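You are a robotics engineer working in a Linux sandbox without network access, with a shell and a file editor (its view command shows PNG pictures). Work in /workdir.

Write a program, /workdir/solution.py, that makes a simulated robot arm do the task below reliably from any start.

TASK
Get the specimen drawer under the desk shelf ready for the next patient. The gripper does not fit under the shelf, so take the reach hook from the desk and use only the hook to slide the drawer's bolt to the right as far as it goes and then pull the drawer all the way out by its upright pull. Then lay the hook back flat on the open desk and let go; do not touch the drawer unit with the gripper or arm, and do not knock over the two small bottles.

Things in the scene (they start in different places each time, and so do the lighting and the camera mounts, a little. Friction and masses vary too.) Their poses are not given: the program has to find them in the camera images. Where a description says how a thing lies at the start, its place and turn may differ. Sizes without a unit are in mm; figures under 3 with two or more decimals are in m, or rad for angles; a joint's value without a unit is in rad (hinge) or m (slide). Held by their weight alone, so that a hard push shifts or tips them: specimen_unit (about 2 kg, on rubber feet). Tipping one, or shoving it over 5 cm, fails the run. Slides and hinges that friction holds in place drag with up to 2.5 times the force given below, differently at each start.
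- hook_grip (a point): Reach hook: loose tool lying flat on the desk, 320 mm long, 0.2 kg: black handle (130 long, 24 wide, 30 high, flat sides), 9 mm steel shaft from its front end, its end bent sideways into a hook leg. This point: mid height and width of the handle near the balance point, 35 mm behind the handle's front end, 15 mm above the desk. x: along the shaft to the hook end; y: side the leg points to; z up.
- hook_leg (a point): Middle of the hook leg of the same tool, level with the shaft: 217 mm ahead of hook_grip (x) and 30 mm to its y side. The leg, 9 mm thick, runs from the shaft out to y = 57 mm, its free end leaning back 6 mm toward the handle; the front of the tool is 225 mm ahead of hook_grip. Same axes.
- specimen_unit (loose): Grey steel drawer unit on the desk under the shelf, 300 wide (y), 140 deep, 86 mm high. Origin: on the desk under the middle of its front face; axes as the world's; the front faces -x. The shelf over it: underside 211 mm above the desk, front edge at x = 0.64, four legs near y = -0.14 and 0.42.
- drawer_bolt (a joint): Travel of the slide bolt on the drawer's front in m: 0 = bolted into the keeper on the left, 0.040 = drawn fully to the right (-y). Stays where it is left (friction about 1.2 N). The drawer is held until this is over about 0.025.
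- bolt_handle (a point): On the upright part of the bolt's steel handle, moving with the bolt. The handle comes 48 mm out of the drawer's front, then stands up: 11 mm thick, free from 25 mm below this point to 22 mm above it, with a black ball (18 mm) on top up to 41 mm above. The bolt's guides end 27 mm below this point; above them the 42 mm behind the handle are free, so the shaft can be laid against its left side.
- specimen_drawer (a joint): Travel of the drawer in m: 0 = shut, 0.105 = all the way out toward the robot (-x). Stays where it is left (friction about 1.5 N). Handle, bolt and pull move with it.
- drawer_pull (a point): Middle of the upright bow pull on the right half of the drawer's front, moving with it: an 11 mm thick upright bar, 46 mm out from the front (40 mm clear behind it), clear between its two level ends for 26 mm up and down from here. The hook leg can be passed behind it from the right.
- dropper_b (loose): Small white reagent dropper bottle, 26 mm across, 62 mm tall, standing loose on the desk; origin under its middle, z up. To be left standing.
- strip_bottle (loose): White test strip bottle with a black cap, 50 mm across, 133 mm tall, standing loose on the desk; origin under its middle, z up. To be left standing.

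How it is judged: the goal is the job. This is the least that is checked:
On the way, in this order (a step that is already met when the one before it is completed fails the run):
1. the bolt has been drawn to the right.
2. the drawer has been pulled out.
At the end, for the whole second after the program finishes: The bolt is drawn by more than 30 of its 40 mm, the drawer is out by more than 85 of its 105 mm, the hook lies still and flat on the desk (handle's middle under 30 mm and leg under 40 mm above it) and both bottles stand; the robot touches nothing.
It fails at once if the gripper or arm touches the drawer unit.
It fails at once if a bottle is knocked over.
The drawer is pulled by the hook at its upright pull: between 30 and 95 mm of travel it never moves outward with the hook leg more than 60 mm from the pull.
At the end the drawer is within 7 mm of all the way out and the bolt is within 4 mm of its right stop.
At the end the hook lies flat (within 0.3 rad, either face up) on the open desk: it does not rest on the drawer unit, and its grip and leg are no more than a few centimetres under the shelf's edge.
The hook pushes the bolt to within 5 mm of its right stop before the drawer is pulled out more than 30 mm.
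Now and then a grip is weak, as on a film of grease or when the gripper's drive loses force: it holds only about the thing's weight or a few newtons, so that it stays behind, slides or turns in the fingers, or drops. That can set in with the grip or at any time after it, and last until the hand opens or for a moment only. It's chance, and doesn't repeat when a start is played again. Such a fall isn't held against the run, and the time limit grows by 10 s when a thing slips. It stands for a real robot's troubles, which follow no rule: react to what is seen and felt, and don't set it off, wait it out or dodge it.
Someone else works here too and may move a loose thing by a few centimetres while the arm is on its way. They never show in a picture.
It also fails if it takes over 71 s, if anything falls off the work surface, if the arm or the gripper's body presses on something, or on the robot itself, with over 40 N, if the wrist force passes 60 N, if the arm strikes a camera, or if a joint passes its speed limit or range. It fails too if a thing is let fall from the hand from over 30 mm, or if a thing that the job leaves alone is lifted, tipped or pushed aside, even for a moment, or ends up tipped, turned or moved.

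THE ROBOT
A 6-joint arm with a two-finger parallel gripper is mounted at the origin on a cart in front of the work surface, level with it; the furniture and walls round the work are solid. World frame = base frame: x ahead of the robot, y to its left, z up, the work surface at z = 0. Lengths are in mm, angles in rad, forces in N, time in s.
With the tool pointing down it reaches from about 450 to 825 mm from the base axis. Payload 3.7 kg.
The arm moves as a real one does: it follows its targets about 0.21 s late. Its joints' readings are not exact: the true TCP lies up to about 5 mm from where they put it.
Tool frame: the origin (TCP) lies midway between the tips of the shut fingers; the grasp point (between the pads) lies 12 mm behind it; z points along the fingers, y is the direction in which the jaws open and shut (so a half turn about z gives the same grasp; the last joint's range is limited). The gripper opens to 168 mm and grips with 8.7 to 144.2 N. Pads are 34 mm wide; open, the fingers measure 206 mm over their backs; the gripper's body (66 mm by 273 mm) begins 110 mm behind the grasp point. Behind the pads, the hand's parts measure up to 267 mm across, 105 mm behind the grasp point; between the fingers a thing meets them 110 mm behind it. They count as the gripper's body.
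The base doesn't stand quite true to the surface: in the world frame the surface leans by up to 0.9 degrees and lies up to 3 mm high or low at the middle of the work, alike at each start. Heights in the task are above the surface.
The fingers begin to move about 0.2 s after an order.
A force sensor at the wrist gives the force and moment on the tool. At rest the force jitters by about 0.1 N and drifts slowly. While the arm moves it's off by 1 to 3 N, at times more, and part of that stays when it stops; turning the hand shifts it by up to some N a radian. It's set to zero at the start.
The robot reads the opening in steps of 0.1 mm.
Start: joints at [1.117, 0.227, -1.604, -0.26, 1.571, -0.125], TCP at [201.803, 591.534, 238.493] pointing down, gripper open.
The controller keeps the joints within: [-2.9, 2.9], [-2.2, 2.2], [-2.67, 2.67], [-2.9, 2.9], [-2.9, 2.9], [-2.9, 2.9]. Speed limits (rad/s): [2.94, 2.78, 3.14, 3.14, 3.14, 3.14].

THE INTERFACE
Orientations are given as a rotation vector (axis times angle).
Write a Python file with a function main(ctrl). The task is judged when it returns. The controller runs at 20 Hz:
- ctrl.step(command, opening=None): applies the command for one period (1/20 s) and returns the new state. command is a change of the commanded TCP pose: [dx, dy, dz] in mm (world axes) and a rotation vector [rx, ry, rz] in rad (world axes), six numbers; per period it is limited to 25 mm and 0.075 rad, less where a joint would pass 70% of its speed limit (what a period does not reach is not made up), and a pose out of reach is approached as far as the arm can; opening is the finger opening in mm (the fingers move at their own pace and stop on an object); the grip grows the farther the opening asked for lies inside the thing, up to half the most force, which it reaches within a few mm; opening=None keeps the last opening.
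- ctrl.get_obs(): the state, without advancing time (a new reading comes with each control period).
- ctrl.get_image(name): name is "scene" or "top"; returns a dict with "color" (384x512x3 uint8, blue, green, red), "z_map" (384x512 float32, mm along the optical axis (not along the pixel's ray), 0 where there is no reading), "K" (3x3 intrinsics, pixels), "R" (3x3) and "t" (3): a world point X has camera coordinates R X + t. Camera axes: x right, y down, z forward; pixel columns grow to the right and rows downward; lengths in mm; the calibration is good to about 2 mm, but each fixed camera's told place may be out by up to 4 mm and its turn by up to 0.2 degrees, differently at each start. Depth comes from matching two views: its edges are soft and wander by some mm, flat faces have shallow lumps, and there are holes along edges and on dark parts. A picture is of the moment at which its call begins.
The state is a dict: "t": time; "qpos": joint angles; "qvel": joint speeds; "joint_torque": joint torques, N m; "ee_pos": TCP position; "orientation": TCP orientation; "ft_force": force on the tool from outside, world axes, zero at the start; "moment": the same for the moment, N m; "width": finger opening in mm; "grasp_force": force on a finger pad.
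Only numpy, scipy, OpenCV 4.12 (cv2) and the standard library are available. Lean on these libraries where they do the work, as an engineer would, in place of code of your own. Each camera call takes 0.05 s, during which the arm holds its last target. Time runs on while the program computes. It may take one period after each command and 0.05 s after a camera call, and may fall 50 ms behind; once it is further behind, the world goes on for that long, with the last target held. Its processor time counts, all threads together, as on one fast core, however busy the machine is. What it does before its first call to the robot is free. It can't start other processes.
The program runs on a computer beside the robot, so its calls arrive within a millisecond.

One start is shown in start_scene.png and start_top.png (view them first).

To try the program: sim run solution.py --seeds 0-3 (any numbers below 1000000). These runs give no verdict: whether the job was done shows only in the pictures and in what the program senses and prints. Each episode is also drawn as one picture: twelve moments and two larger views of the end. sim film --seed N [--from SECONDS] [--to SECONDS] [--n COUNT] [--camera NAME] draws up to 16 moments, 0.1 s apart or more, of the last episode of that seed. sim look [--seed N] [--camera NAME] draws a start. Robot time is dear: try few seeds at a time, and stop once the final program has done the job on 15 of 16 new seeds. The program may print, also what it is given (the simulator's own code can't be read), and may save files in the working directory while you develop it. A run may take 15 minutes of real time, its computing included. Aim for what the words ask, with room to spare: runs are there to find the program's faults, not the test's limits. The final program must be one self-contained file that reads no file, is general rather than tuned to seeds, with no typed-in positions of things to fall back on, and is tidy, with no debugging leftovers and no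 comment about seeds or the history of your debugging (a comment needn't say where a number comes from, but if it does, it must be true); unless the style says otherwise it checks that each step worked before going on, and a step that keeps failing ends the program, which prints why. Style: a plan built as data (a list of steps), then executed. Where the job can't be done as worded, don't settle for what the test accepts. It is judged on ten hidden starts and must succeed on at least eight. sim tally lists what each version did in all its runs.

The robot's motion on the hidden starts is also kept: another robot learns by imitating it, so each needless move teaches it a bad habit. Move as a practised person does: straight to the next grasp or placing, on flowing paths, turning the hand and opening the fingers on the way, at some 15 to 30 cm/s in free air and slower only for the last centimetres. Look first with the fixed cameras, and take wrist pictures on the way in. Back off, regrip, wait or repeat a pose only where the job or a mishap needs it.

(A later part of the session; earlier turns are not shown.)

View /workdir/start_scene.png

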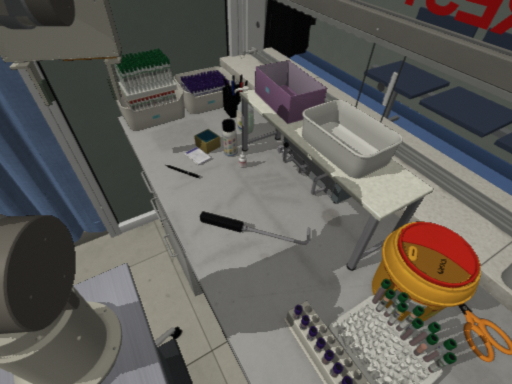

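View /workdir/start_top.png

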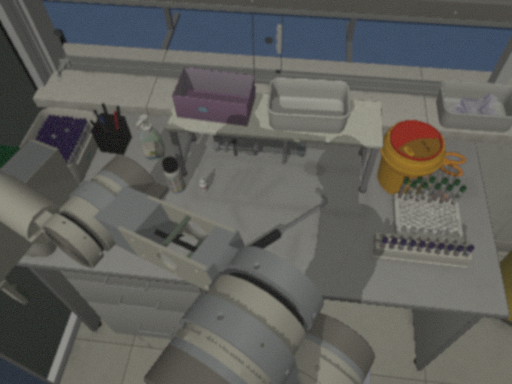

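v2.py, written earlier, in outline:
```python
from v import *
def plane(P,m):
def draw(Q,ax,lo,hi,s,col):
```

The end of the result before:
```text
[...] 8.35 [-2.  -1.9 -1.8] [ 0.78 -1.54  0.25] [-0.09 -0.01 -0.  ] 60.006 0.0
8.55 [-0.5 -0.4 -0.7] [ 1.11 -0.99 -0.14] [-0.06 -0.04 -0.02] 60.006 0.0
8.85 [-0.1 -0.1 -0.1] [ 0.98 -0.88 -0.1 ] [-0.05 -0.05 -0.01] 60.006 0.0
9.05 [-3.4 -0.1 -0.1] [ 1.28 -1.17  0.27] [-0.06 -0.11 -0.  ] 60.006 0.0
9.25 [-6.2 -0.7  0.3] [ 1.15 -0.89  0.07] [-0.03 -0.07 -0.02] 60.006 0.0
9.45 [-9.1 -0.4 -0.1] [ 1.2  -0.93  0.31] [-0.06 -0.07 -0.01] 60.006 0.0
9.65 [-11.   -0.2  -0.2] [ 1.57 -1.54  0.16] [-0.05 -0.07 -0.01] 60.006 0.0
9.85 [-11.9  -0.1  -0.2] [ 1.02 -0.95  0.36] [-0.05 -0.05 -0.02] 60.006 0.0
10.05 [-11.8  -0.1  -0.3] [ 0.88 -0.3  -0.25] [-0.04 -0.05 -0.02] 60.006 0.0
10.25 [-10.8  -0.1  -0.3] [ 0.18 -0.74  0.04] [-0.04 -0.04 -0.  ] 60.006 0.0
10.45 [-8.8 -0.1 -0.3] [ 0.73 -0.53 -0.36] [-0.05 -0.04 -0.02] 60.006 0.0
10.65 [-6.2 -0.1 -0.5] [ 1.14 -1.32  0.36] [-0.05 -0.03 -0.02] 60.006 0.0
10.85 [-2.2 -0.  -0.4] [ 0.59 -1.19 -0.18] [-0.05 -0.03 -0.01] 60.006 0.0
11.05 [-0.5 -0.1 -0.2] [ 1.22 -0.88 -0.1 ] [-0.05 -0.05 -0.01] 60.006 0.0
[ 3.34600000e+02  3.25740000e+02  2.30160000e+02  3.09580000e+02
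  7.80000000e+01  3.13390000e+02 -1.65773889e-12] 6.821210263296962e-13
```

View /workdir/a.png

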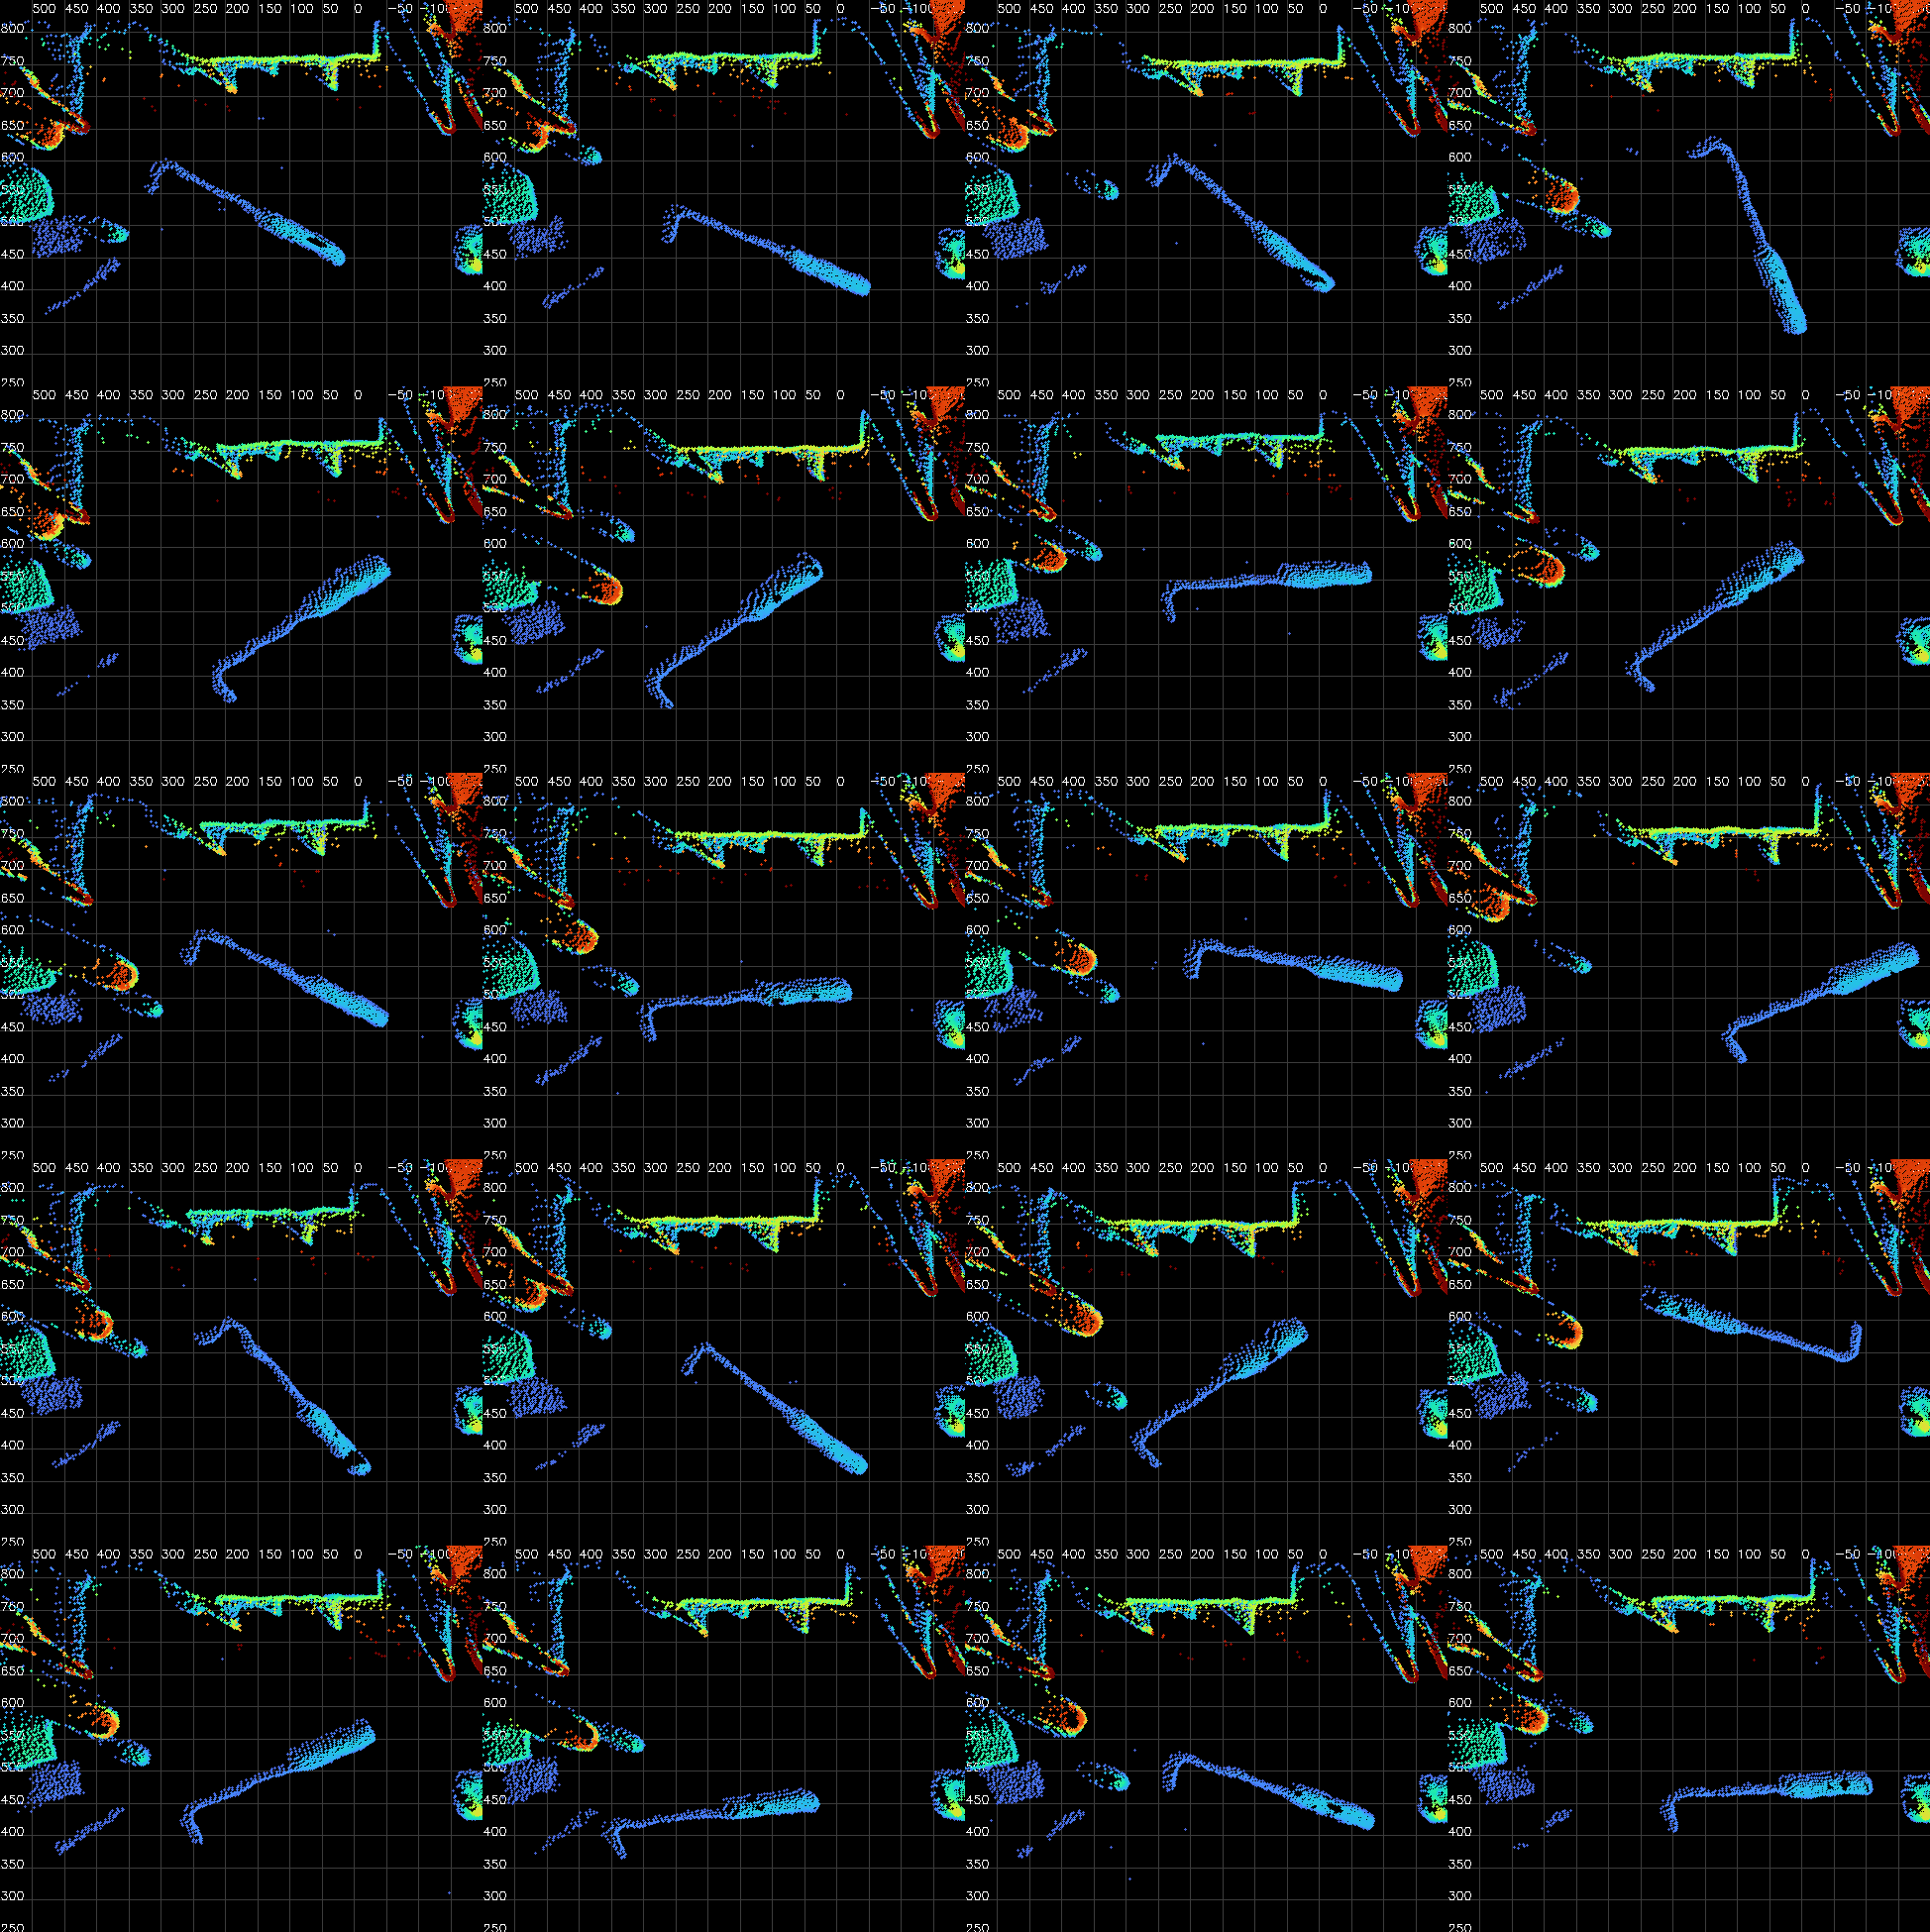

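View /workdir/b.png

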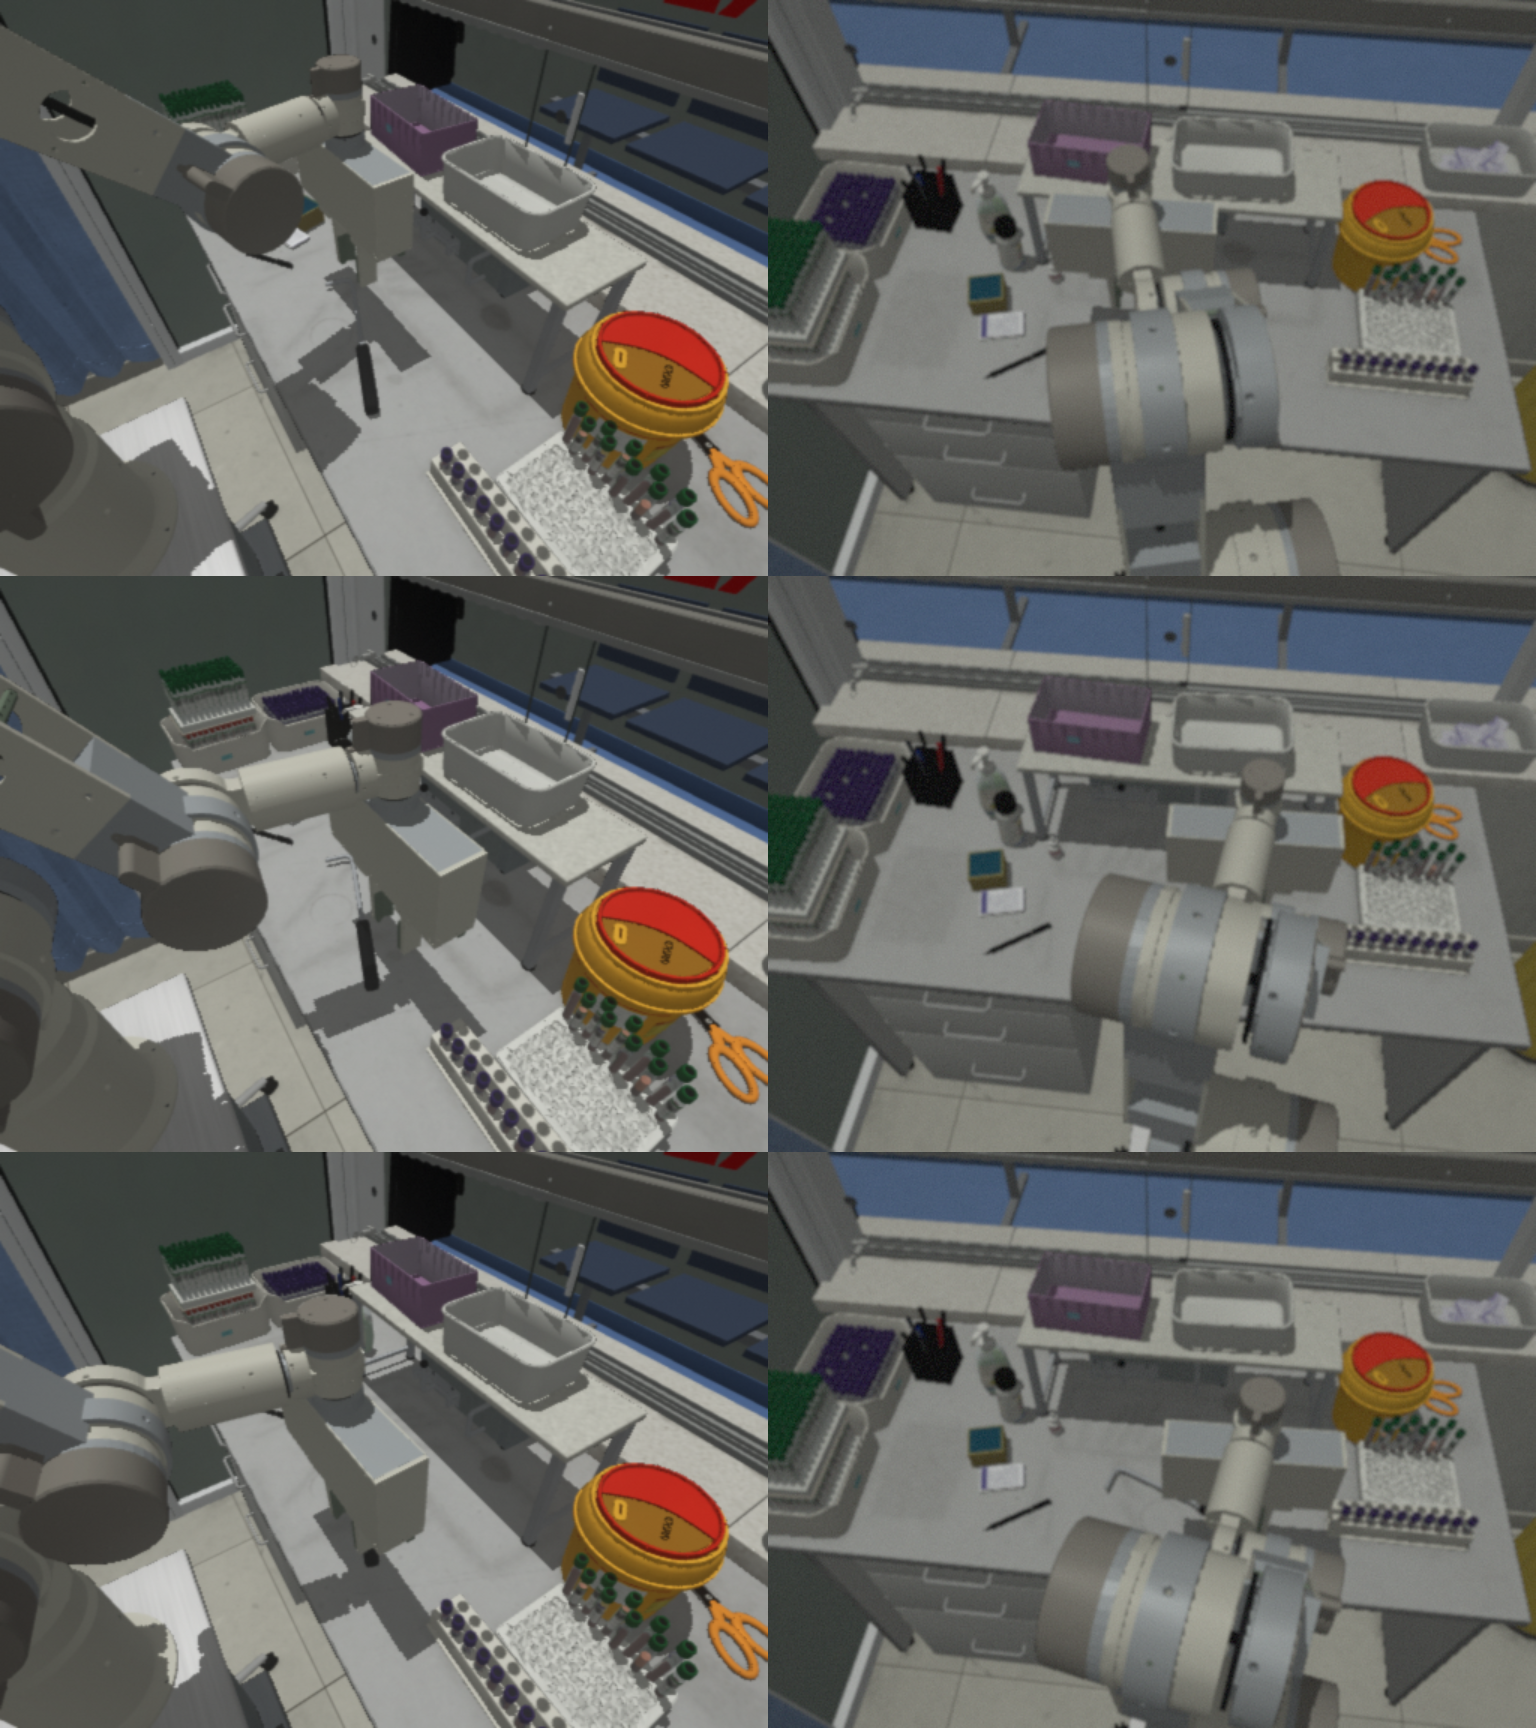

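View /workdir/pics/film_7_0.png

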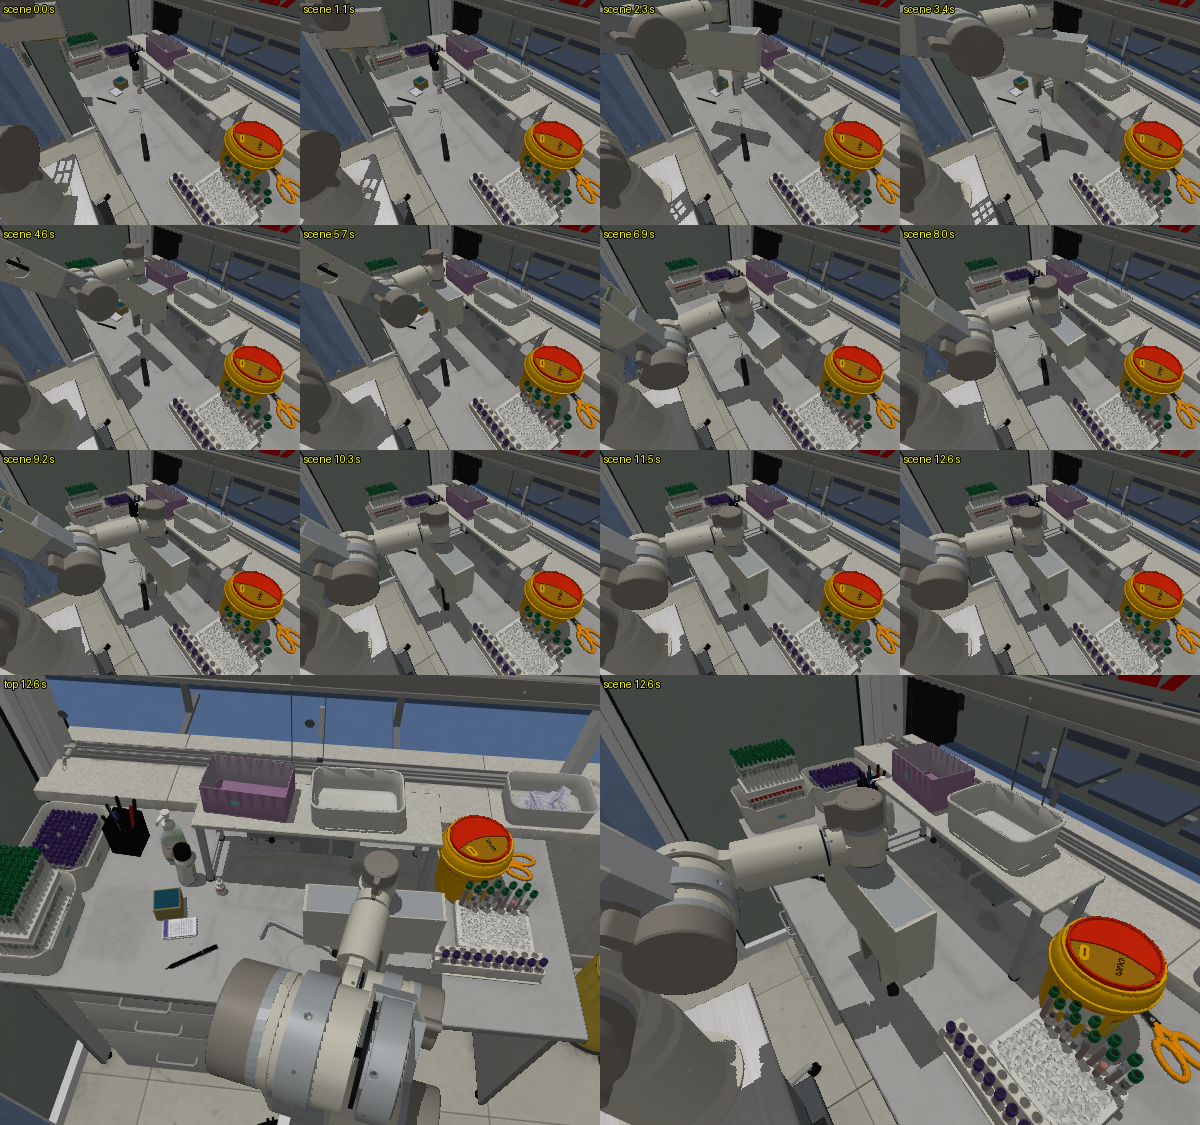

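```bash
cd /workdir; cat > v4.py <<'E'
from v2 import *
L,I=pickle.load(open('probe.pkl','rb'))
R=[]
for j in(0,1,3,4):
    from scipy.spatial.transform import Rotation as Ro
    o=I[j]['obs'];Q=np.vstack([(lambda P,m:P[m])(*cloud(I[j][n])) for n in('scene','top')])
    q=(Q-o['ee_pos'])@Ro.from_rotvec(o['orientation']).as_matrix()*[1,-1,-1]
    q=q[(abs(q[:,0])<80)&(abs(q[:,1])<170)&(q[:,2]>-10)]
    R.append(np.vstack([draw(q,(1,2),(-170,-20),(170,400),1.5,cm(q[:,0]*1.5+128)),draw(q,(0,2),(-170,-20),(170,400),1.5,cm(q[:,1]*.7+128))]))
cv2.imwrite('a.png',np.hstack(R))
R=[]
for k in(0,15):
  d=load(k);Q=[]
  for n in('scene','top'):
    P,m=cloud(d[n][0]);c=plane(P,m);P[...,2]-=P[...,0]*c[0]+P[...,1]*c[1]+c[2];Q.append(P[m])
  Q=np.vstack(Q);q=Q[(Q[:,1]>-100)&(Q[:,1]<400)&(Q[:,0]>500)]
  q2=Q[(Q[:,0]>350)&(Q[:,0]<720)]
  R.append(np.hstack([draw(q,(0,2),(500,-20),(900,400),1.5,cm(q[:,1]*.5+50)),draw(q2,(1,2),(-300,-20),(600,400),1.5,cm((q2[:,0]-350)*.7))]))
cv2.imwrite('b.png',np.vstack(R))
E
python3 v4.py
```

View /workdir/a.png

View /workdir/b.png

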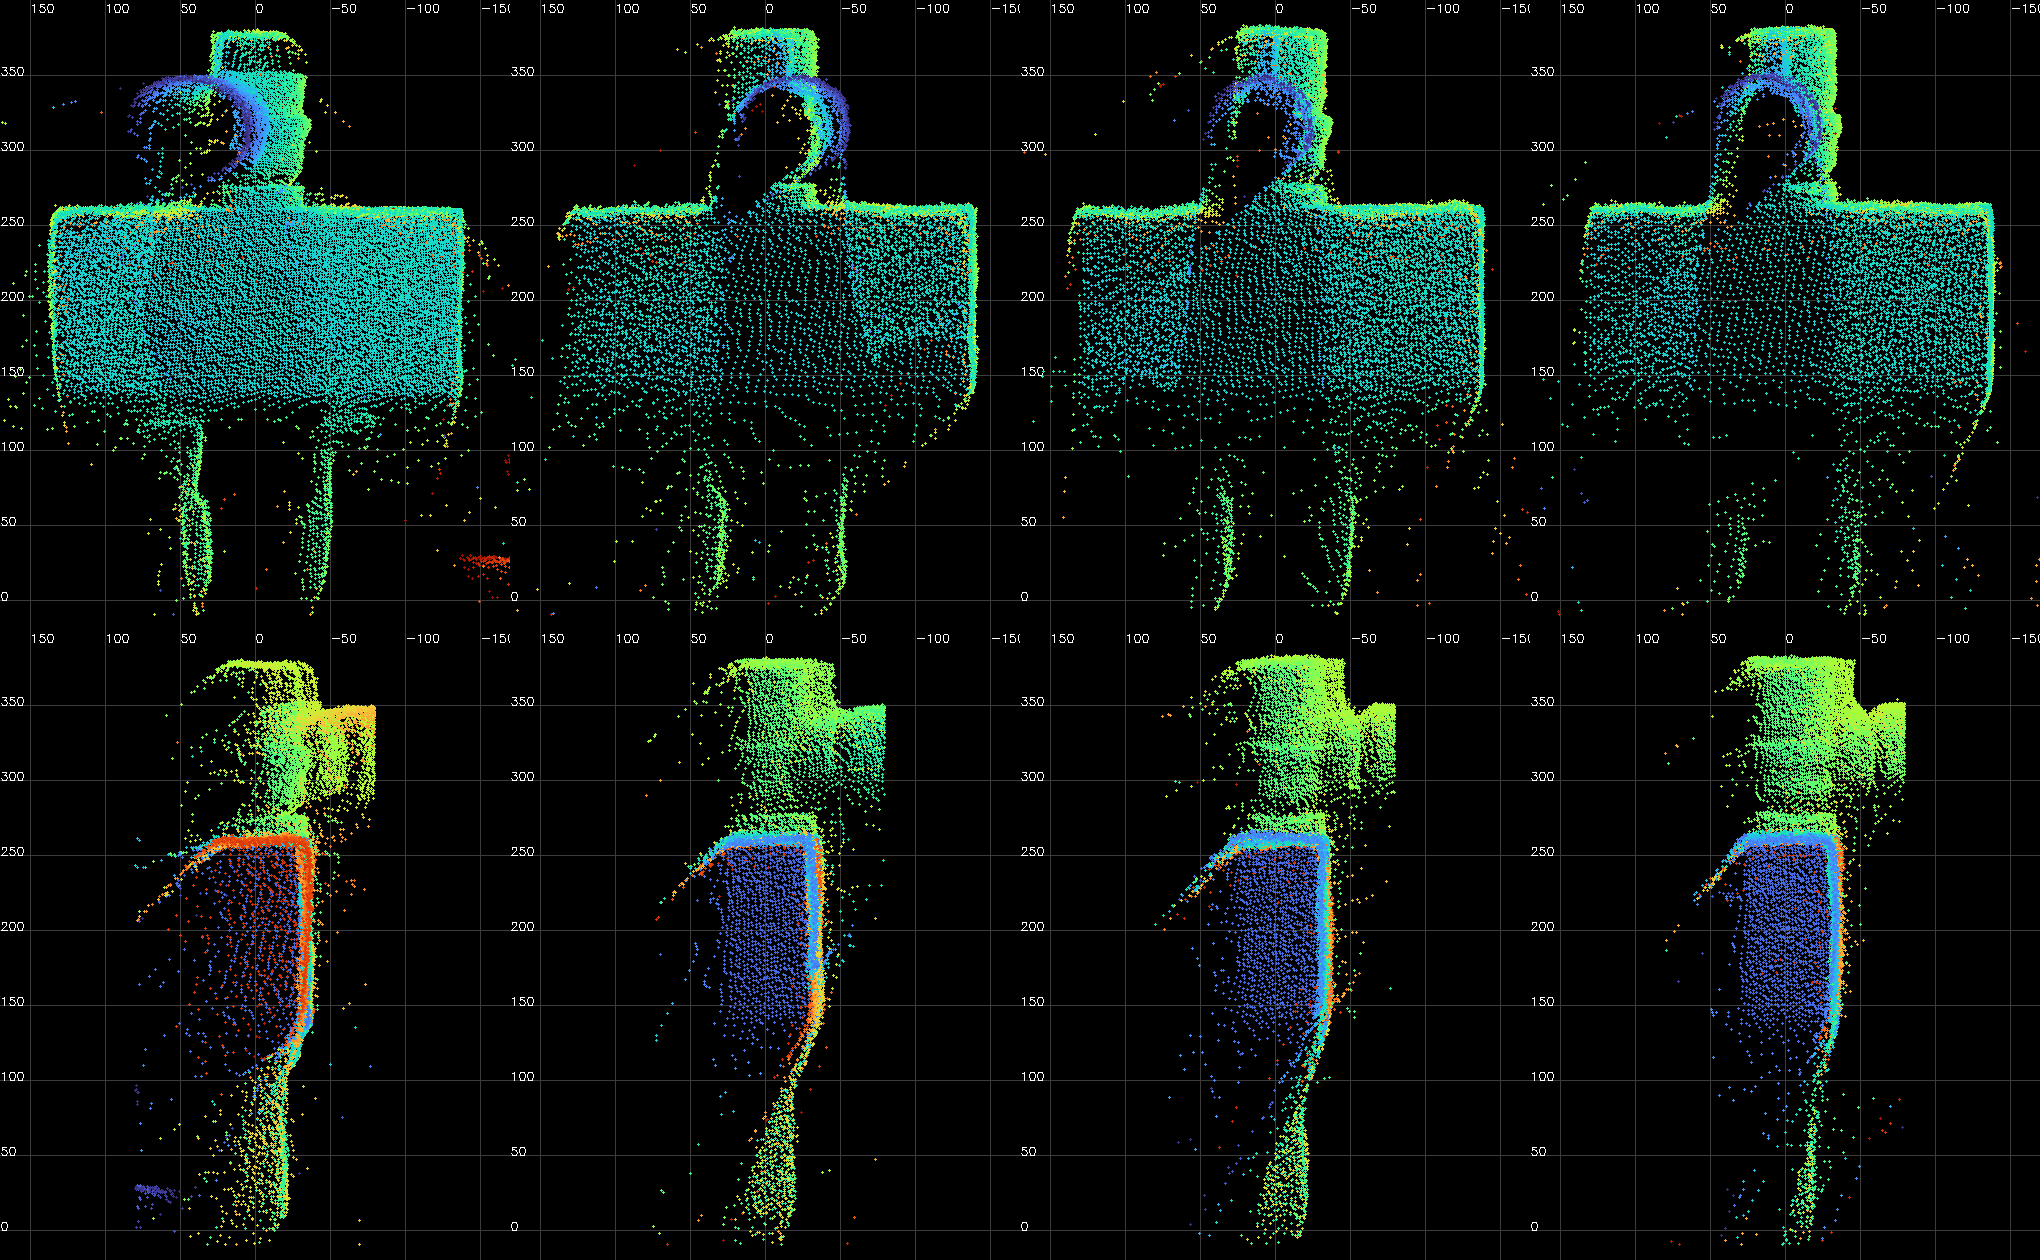

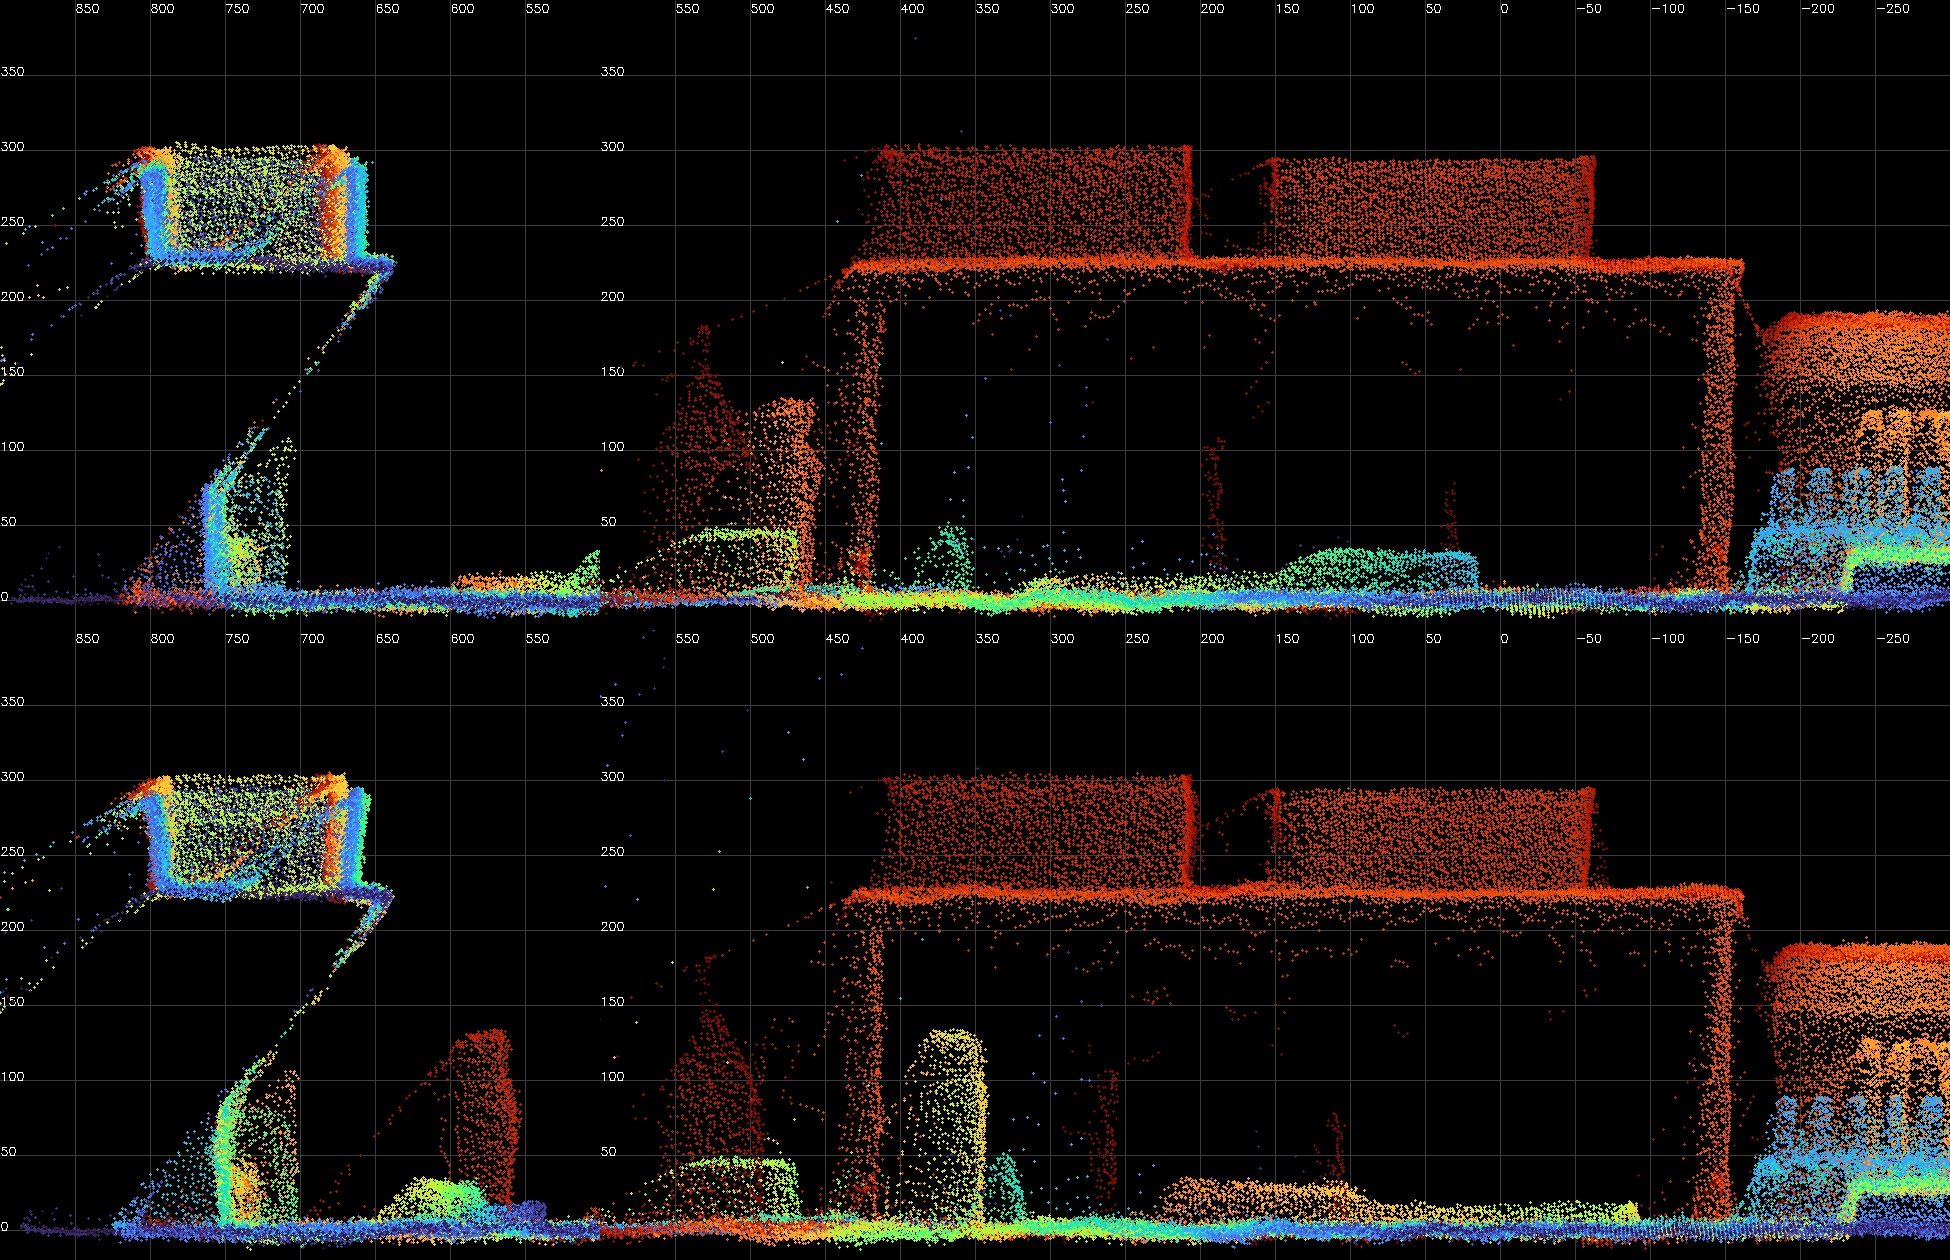

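```bash
cd /workdir; cat > p1.py <<'E'
from v2 import *
np.set_printoptions(precision=1,suppress=True,linewidth=200)
for k in range(20):
    d=load(k);out=[]
    for i in d['scene'][:2]:
        P,m=cloud(i);c=plane(P,m);P[...,2]-=P[...,0]*c[0]+P[...,1]*c[1]+c[2]
        z=np.where(m,i['z_map'],5000).astype('f4');crisp=m&(z-cv2.erode(z,np.ones((3,3),'u1'))<7)
        Q=P[crisp];Q=Q[(Q[:,0]>660)&(Q[:,0]<800)&(Q[:,1]>-110)&(Q[:,1]<390)&(Q[:,2]>10)&(Q[:,2]<125)]
        f=np.median(Q[(Q[:,2]>50)&(Q[:,2]<72),0])
        B=Q[(Q[:,0]<f-36)&(Q[:,0]>f-62)];M=B[(B[:,2]>35)&(B[:,2]<70)]
        mid=(M[:,1].min()+M[:,1].max())/2
        r=[f]
        for s in(M[:,1]<mid,M[:,1]>mid):
            cc=np.median(M[s],0);T=B[np.hypot(*(B[:,:2]-cc[:2]).T)<12]
            r+=[s.sum(),cc[0]-f,cc[1],T[:,2].max(),T[:,2].min()]
        r+=[r[8]-r[3]]
        out.append(np.array(r))
    g=i['color'].max(2);desk=m&(abs(P[...,2])<4)&(P[...,0]<640)&(abs(P[...,1]-100)<200)
    h=m&(P[...,2]>24)&(P[...,2]<34)&(P[...,0]<640)&(P[...,0]>320)&(abs(P[...,1]-70)<200)
    print(k,*out,'desk',np.percentile(g[desk],[2,50]),'handle',np.percentile(g[h],[50,90]),'edge',np.percentile(P[desk][:,0],.2).round())
E
python3 p1.py
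```

```text
0 [759.3  15.  -45.4  30.5  80.1  17.7  11.  -46.7 187.7 107.4  36.6 157.2] [759.1  15.  -43.3  30.   79.1  10.9  12.  -45.  187.5 109.2  35.9 157.6] desk [ 78. 160.] handle [16. 48.] edge 33.0
1 [762.6  11.  -44.8  98.5  74.6  18.7  10.  -45.8 253.6 105.2  31.5 155. ] [762.9  17.  -45.2  98.4  74.8  16.5  15.  -44.9 254.4 106.   33.7 156. ] desk [ 90. 157.] handle [43. 47.] edge 33.0
2 [752.5  17.  -47.5  33.8  77.   18.1  14.  -47.5 187.  107.4  28.5 153.2] [752.9  18.  -48.5  31.4  75.7  17.7  14.  -48.5 185.  109.   28.9 153.6] desk [ 60. 154.] handle [19. 21.] edge 35.0
3 [761.1   9.  -41.6  76.6  75.7  14.7  16.  -44.6 234.7 104.3  26.  158.1] [761.8  15.  -42.   79.3  75.3  12.   11.  -45.1 237.1 103.4  29.8 157.7] desk [ 75. 160.] handle [33. 44.] edge -111.0
4 [760.1  19.  -44.8  24.2  75.   10.2  15.  -49.2 181.8 109.3  32.3 157.6] [760.   10.  -47.5  26.   76.5  10.8  12.  -46.9 181.4 106.3  33.  155.4] desk [ 97. 171.] handle [38. 70.] edge 27.0
5 [752.6  14.  -45.3  23.2  76.6  12.   19.  -47.3 183.2 107.7  32.4 160. ] [753.1  12.  -48.1  23.6  77.1  15.3  17.  -46.  183.4 107.8  31.2 159.7] desk [ 94. 196.] handle [21.  45.8] edge 33.0
Traceback (most recent call last):
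  File "/workdir/p1.py", line 11, in <module>
    mid=(M[:,1].min()+M[:,1].max())/2
         ~~~~~~~~~~^^
ValueError: zero-size array to reduction operation minimum which has no identity
```

```bash
cd /workdir; cat > p1.py <<'E'
from v2 import *
np.set_printoptions(precision=1,suppress=True,linewidth=200)
for k in range(20):
    d=load(k);out=[]
    for i in d['scene'][:2]:
        P,m=cloud(i);c=plane(P,m);P[...,2]-=P[...,0]*c[0]+P[...,1]*c[1]+c[2]
        C=-i['R'].T@i['t'];C[2]-=C[:2]@c[:2]+c[2]
        Q=P[m];Q=Q[(Q[:,0]>660)&(Q[:,0]<800)&(Q[:,1]>-110)&(Q[:,1]<390)&(Q[:,2]>6)&(Q[:,2]<125)]
        on=lambda Q,x:C+(Q-C)*((x-C[0])/(Q[:,:1]-C[0]))
        Q=Q[on(Q,640)[:,2]<204]
        f=np.median(Q[(Q[:,2]>50)&(Q[:,2]<72),0])
        B=on(Q[(Q[:,0]<f-30)&(Q[:,0]>f-62)],f-47);M=B[(B[:,2]>48)&(B[:,2]<68)]
        mid=(M[:,1].min()+M[:,1].max())/2
        r=[f]
        for s in(M[:,1]<mid,M[:,1]>mid):
            cc=np.median(M[s],0);T=B[abs(B[:,1]-cc[1])<6]
            r+=[s.sum(),M[s,1].mean(),T[:,2].max(),T[:,2].min()]
        r+=[r[6]-r[2]]
        out.append(np.array(r))
    g=i['color'].max(2);desk=m&(abs(P[...,2])<4)&(P[...,0]<640)&(P[...,0]>100)&(abs(P[...,1]-100)<200)
    h=m&(P[...,2]>24)&(P[...,2]<34)&(P[...,0]<640)&(P[...,0]>320)&(abs(P[...,1]-70)<200)
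    print(k,*out,'desk',np.percentile(g[desk],[2,50]),'handle',np.percentile(g[h],[50,90]),'edge',np.percentile(P[desk&(P[...,0]>200)][:,0],.5).round())
E
python3 p1.py
```

```text
0 [758.7  15.   27.8  93.3  13.   23.  188.1 109.1  27.4 160.3] [758.3  15.    9.4  96.6  17.1  17.  185.8 112.7  28.3 176.4] desk [ 78. 160.] handle [16. 48.] edge 298.0
1 [762.2  11.   97.4  81.7  15.   21.  253.3 108.9  24.1 155.9] [762.9  14.   95.6  87.   14.   15.  250.9 107.4  27.3 155.3] desk [101. 157.] handle [43. 47.] edge 293.0
2 [752.7  13.   33.   86.    9.2  17.  188.6 106.6  23.2 155.7] [752.7  17.   16.7  86.1  12.8  17.  188.6 110.1  23.3 171.9] desk [ 64. 154.] handle [19. 21.] edge 296.0
3 [761.2  13.   48.6  90.5  10.6  18.  202.4 108.   24.1 153.9] [761.6  10.   57.8  93.3  13.7  17.  171.2 107.6  27.5 113.5] desk [ 76. 160.] handle [33. 44.] edge 295.0
4 [759.1  18.    8.5  91.8  17.3  22.  181.7 107.4  21.6 173.1] [759.7  14.   17.2  88.3  13.2  20.  183.9 110.4  20.9 166.8] desk [103. 171.] handle [38. 70.] edge 293.0
5 [752.8  16.   14.3  92.6  16.1  22.  183.3 107.   27.5 169. ] [752.7  16.   24.4  86.7   9.7  27.  185.8 109.9  28.  161.5] desk [113. 196.] handle [21.  45.8] edge 297.0
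Traceback (most recent call last):
  File "/workdir/p1.py", line 13, in <module>
    mid=(M[:,1].min()+M[:,1].max())/2
         ~~~~~~~~~~^^
ValueError: zero-size array to reduction operation minimum which has no identity
```

```bash
cd /workdir; cat > p2.py <<'E'
from v2 import *
R=[]
for k in (0,3,6,8,16,12):
    i=load(k)['scene'][0];P,m=cloud(i);c=plane(P,m);P[...,2]-=P[...,0]*c[0]+P[...,1]*c[1]+c[2]
    Q=P[m];Q=Q[(Q[:,0]>660)&(Q[:,0]<800)&(Q[:,1]>-110)&(Q[:,1]<390)&(Q[:,2]>50)&(Q[:,2]<72)];f=np.median(Q[:,0]);print(k,f,len(Q))
    z=cv2.applyColorMap(np.clip((f+10-P[...,0])*3.5,0,255).astype('u1'),cv2.COLORMAP_TURBO);z[~m]=0;z[P[...,2]<5]//=3
    s=np.s_[130:230,265:365]
    R.append(np.vstack([cv2.resize(a[s],None,fx=6,fy=6,interpolation=0) for a in(z,cv2.convertScaleAbs(i['color'],alpha=2))]))
cv2.imwrite('a.png',np.vstack([np.hstack(R[:3]),np.hstack(R[3:])]))
E
python3 p2.py
```

View /workdir/a.png

```text
0 759.2728000206114 452
3 761.3852202249041 384
6 765.0536603909632 166
8 768.1050697428755 230
16 768.1921664712025 350
12 766.0931791293325 193
```

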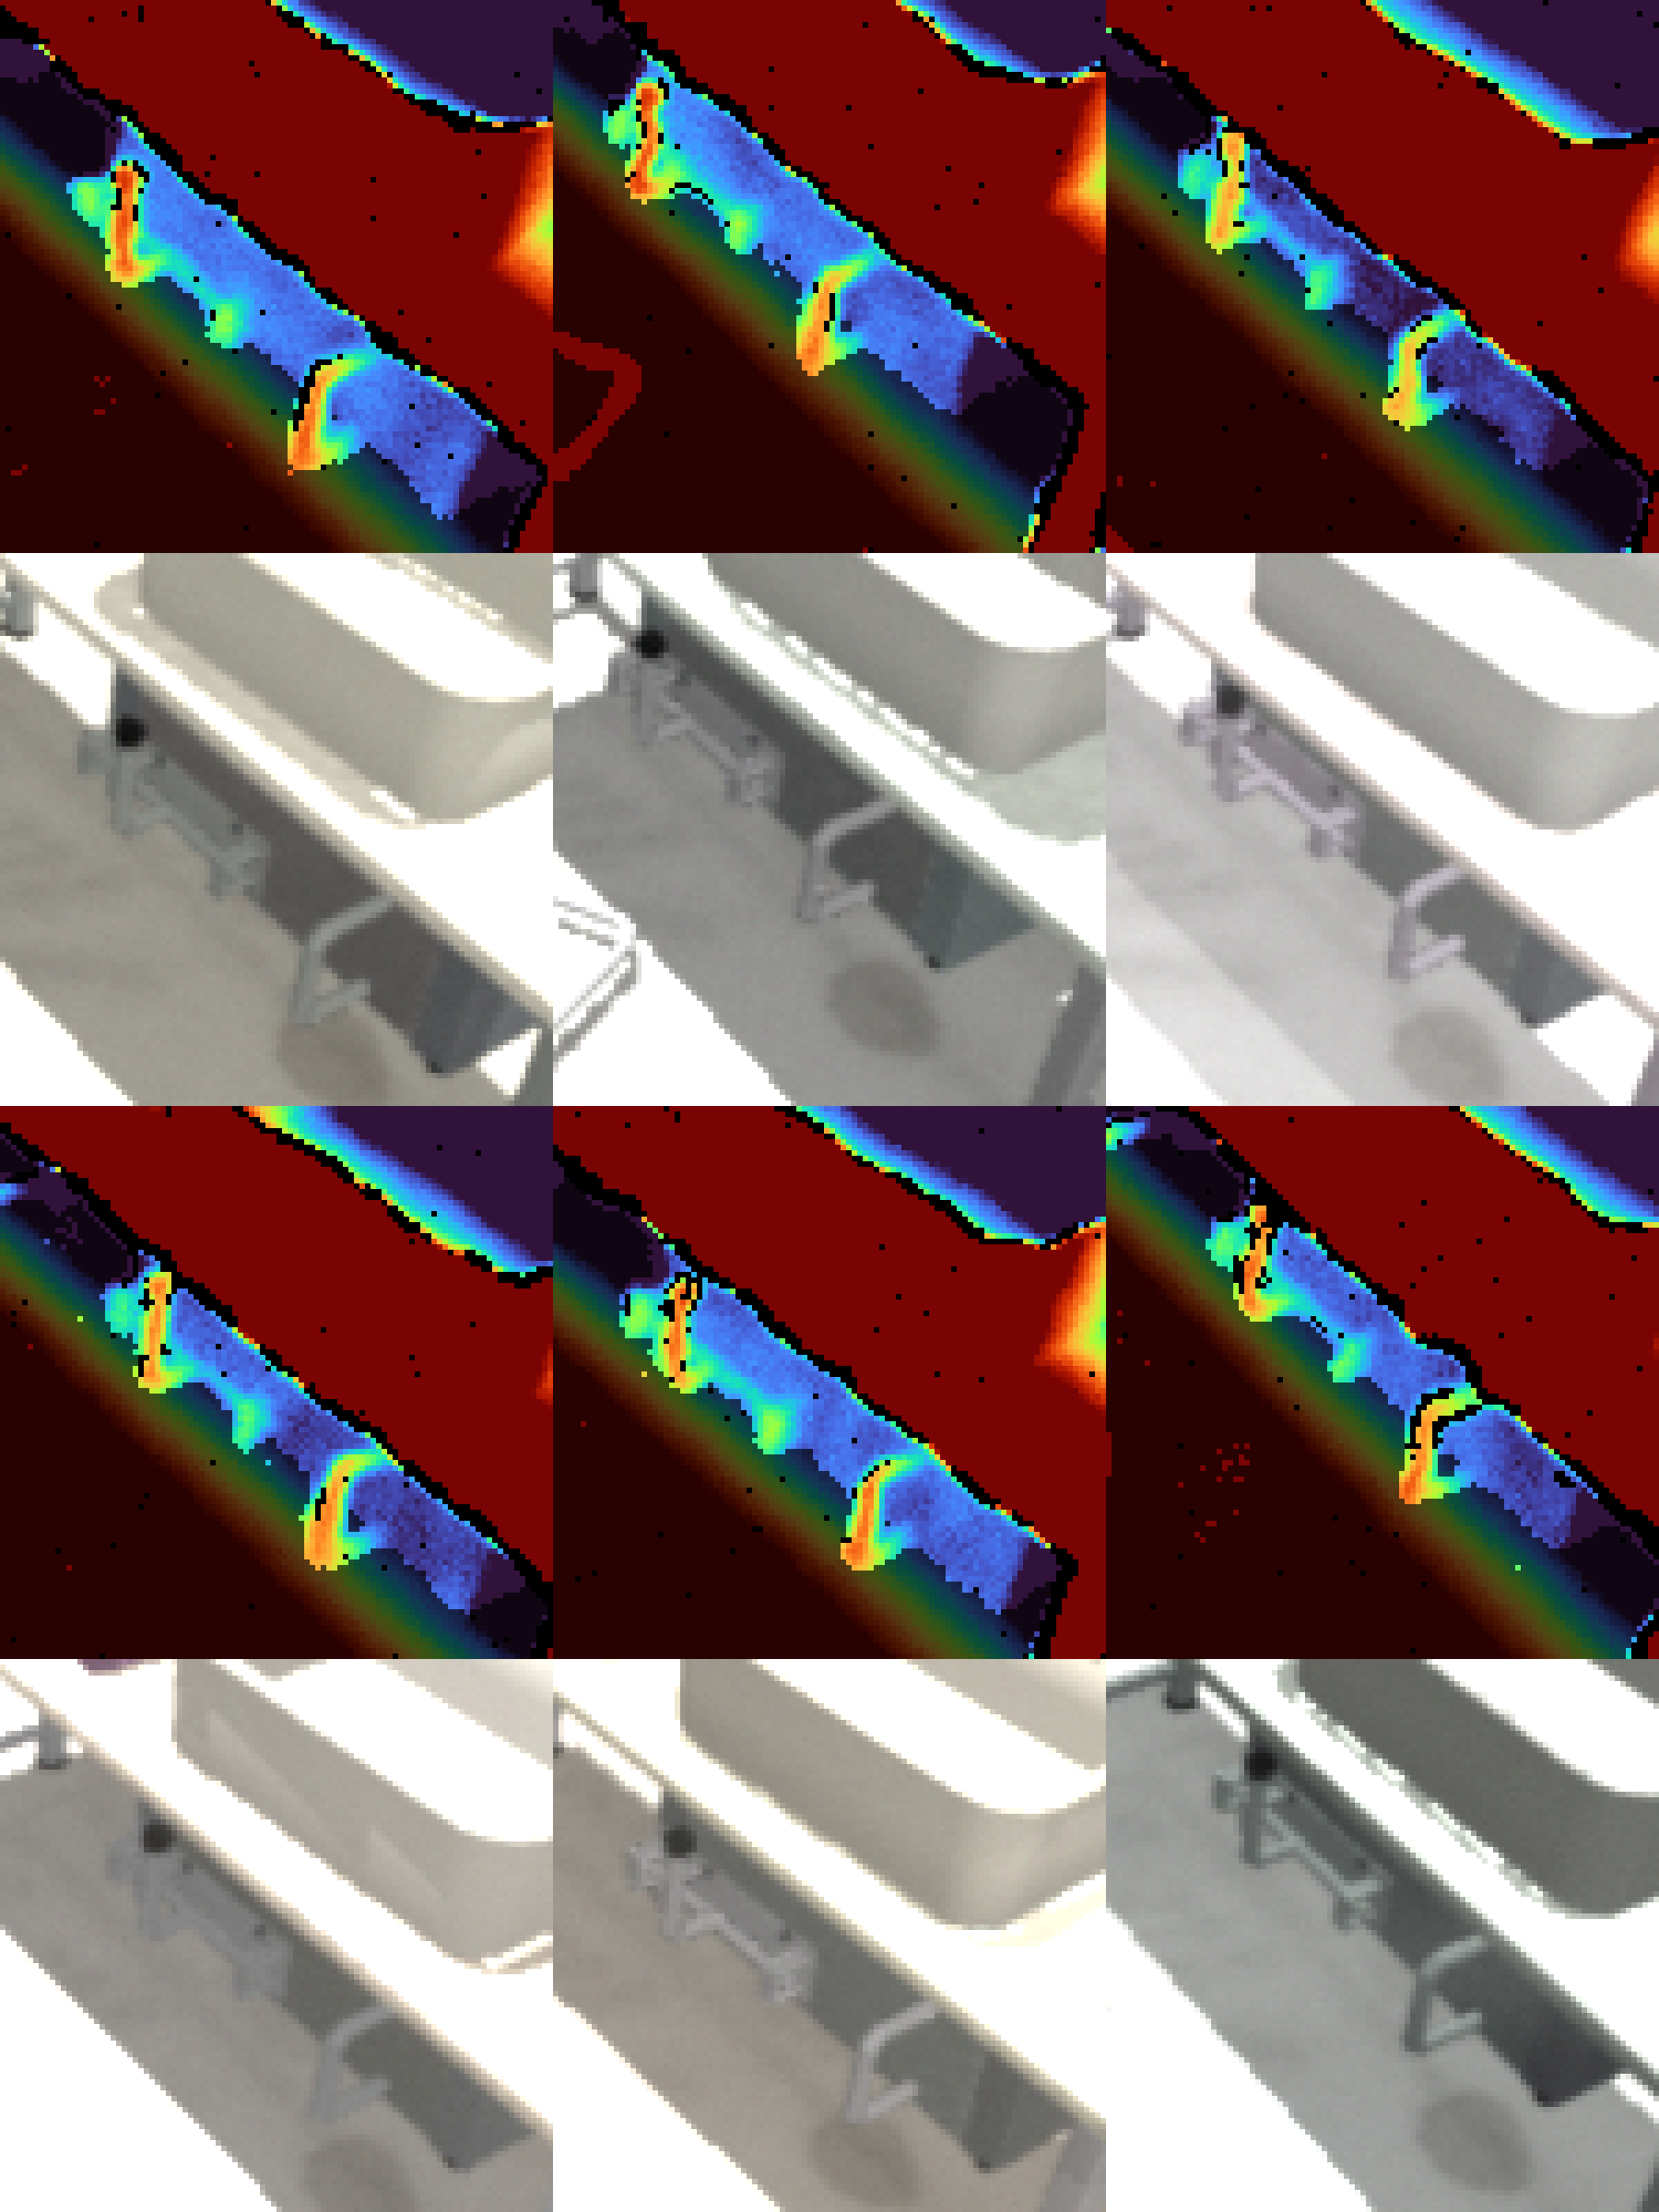

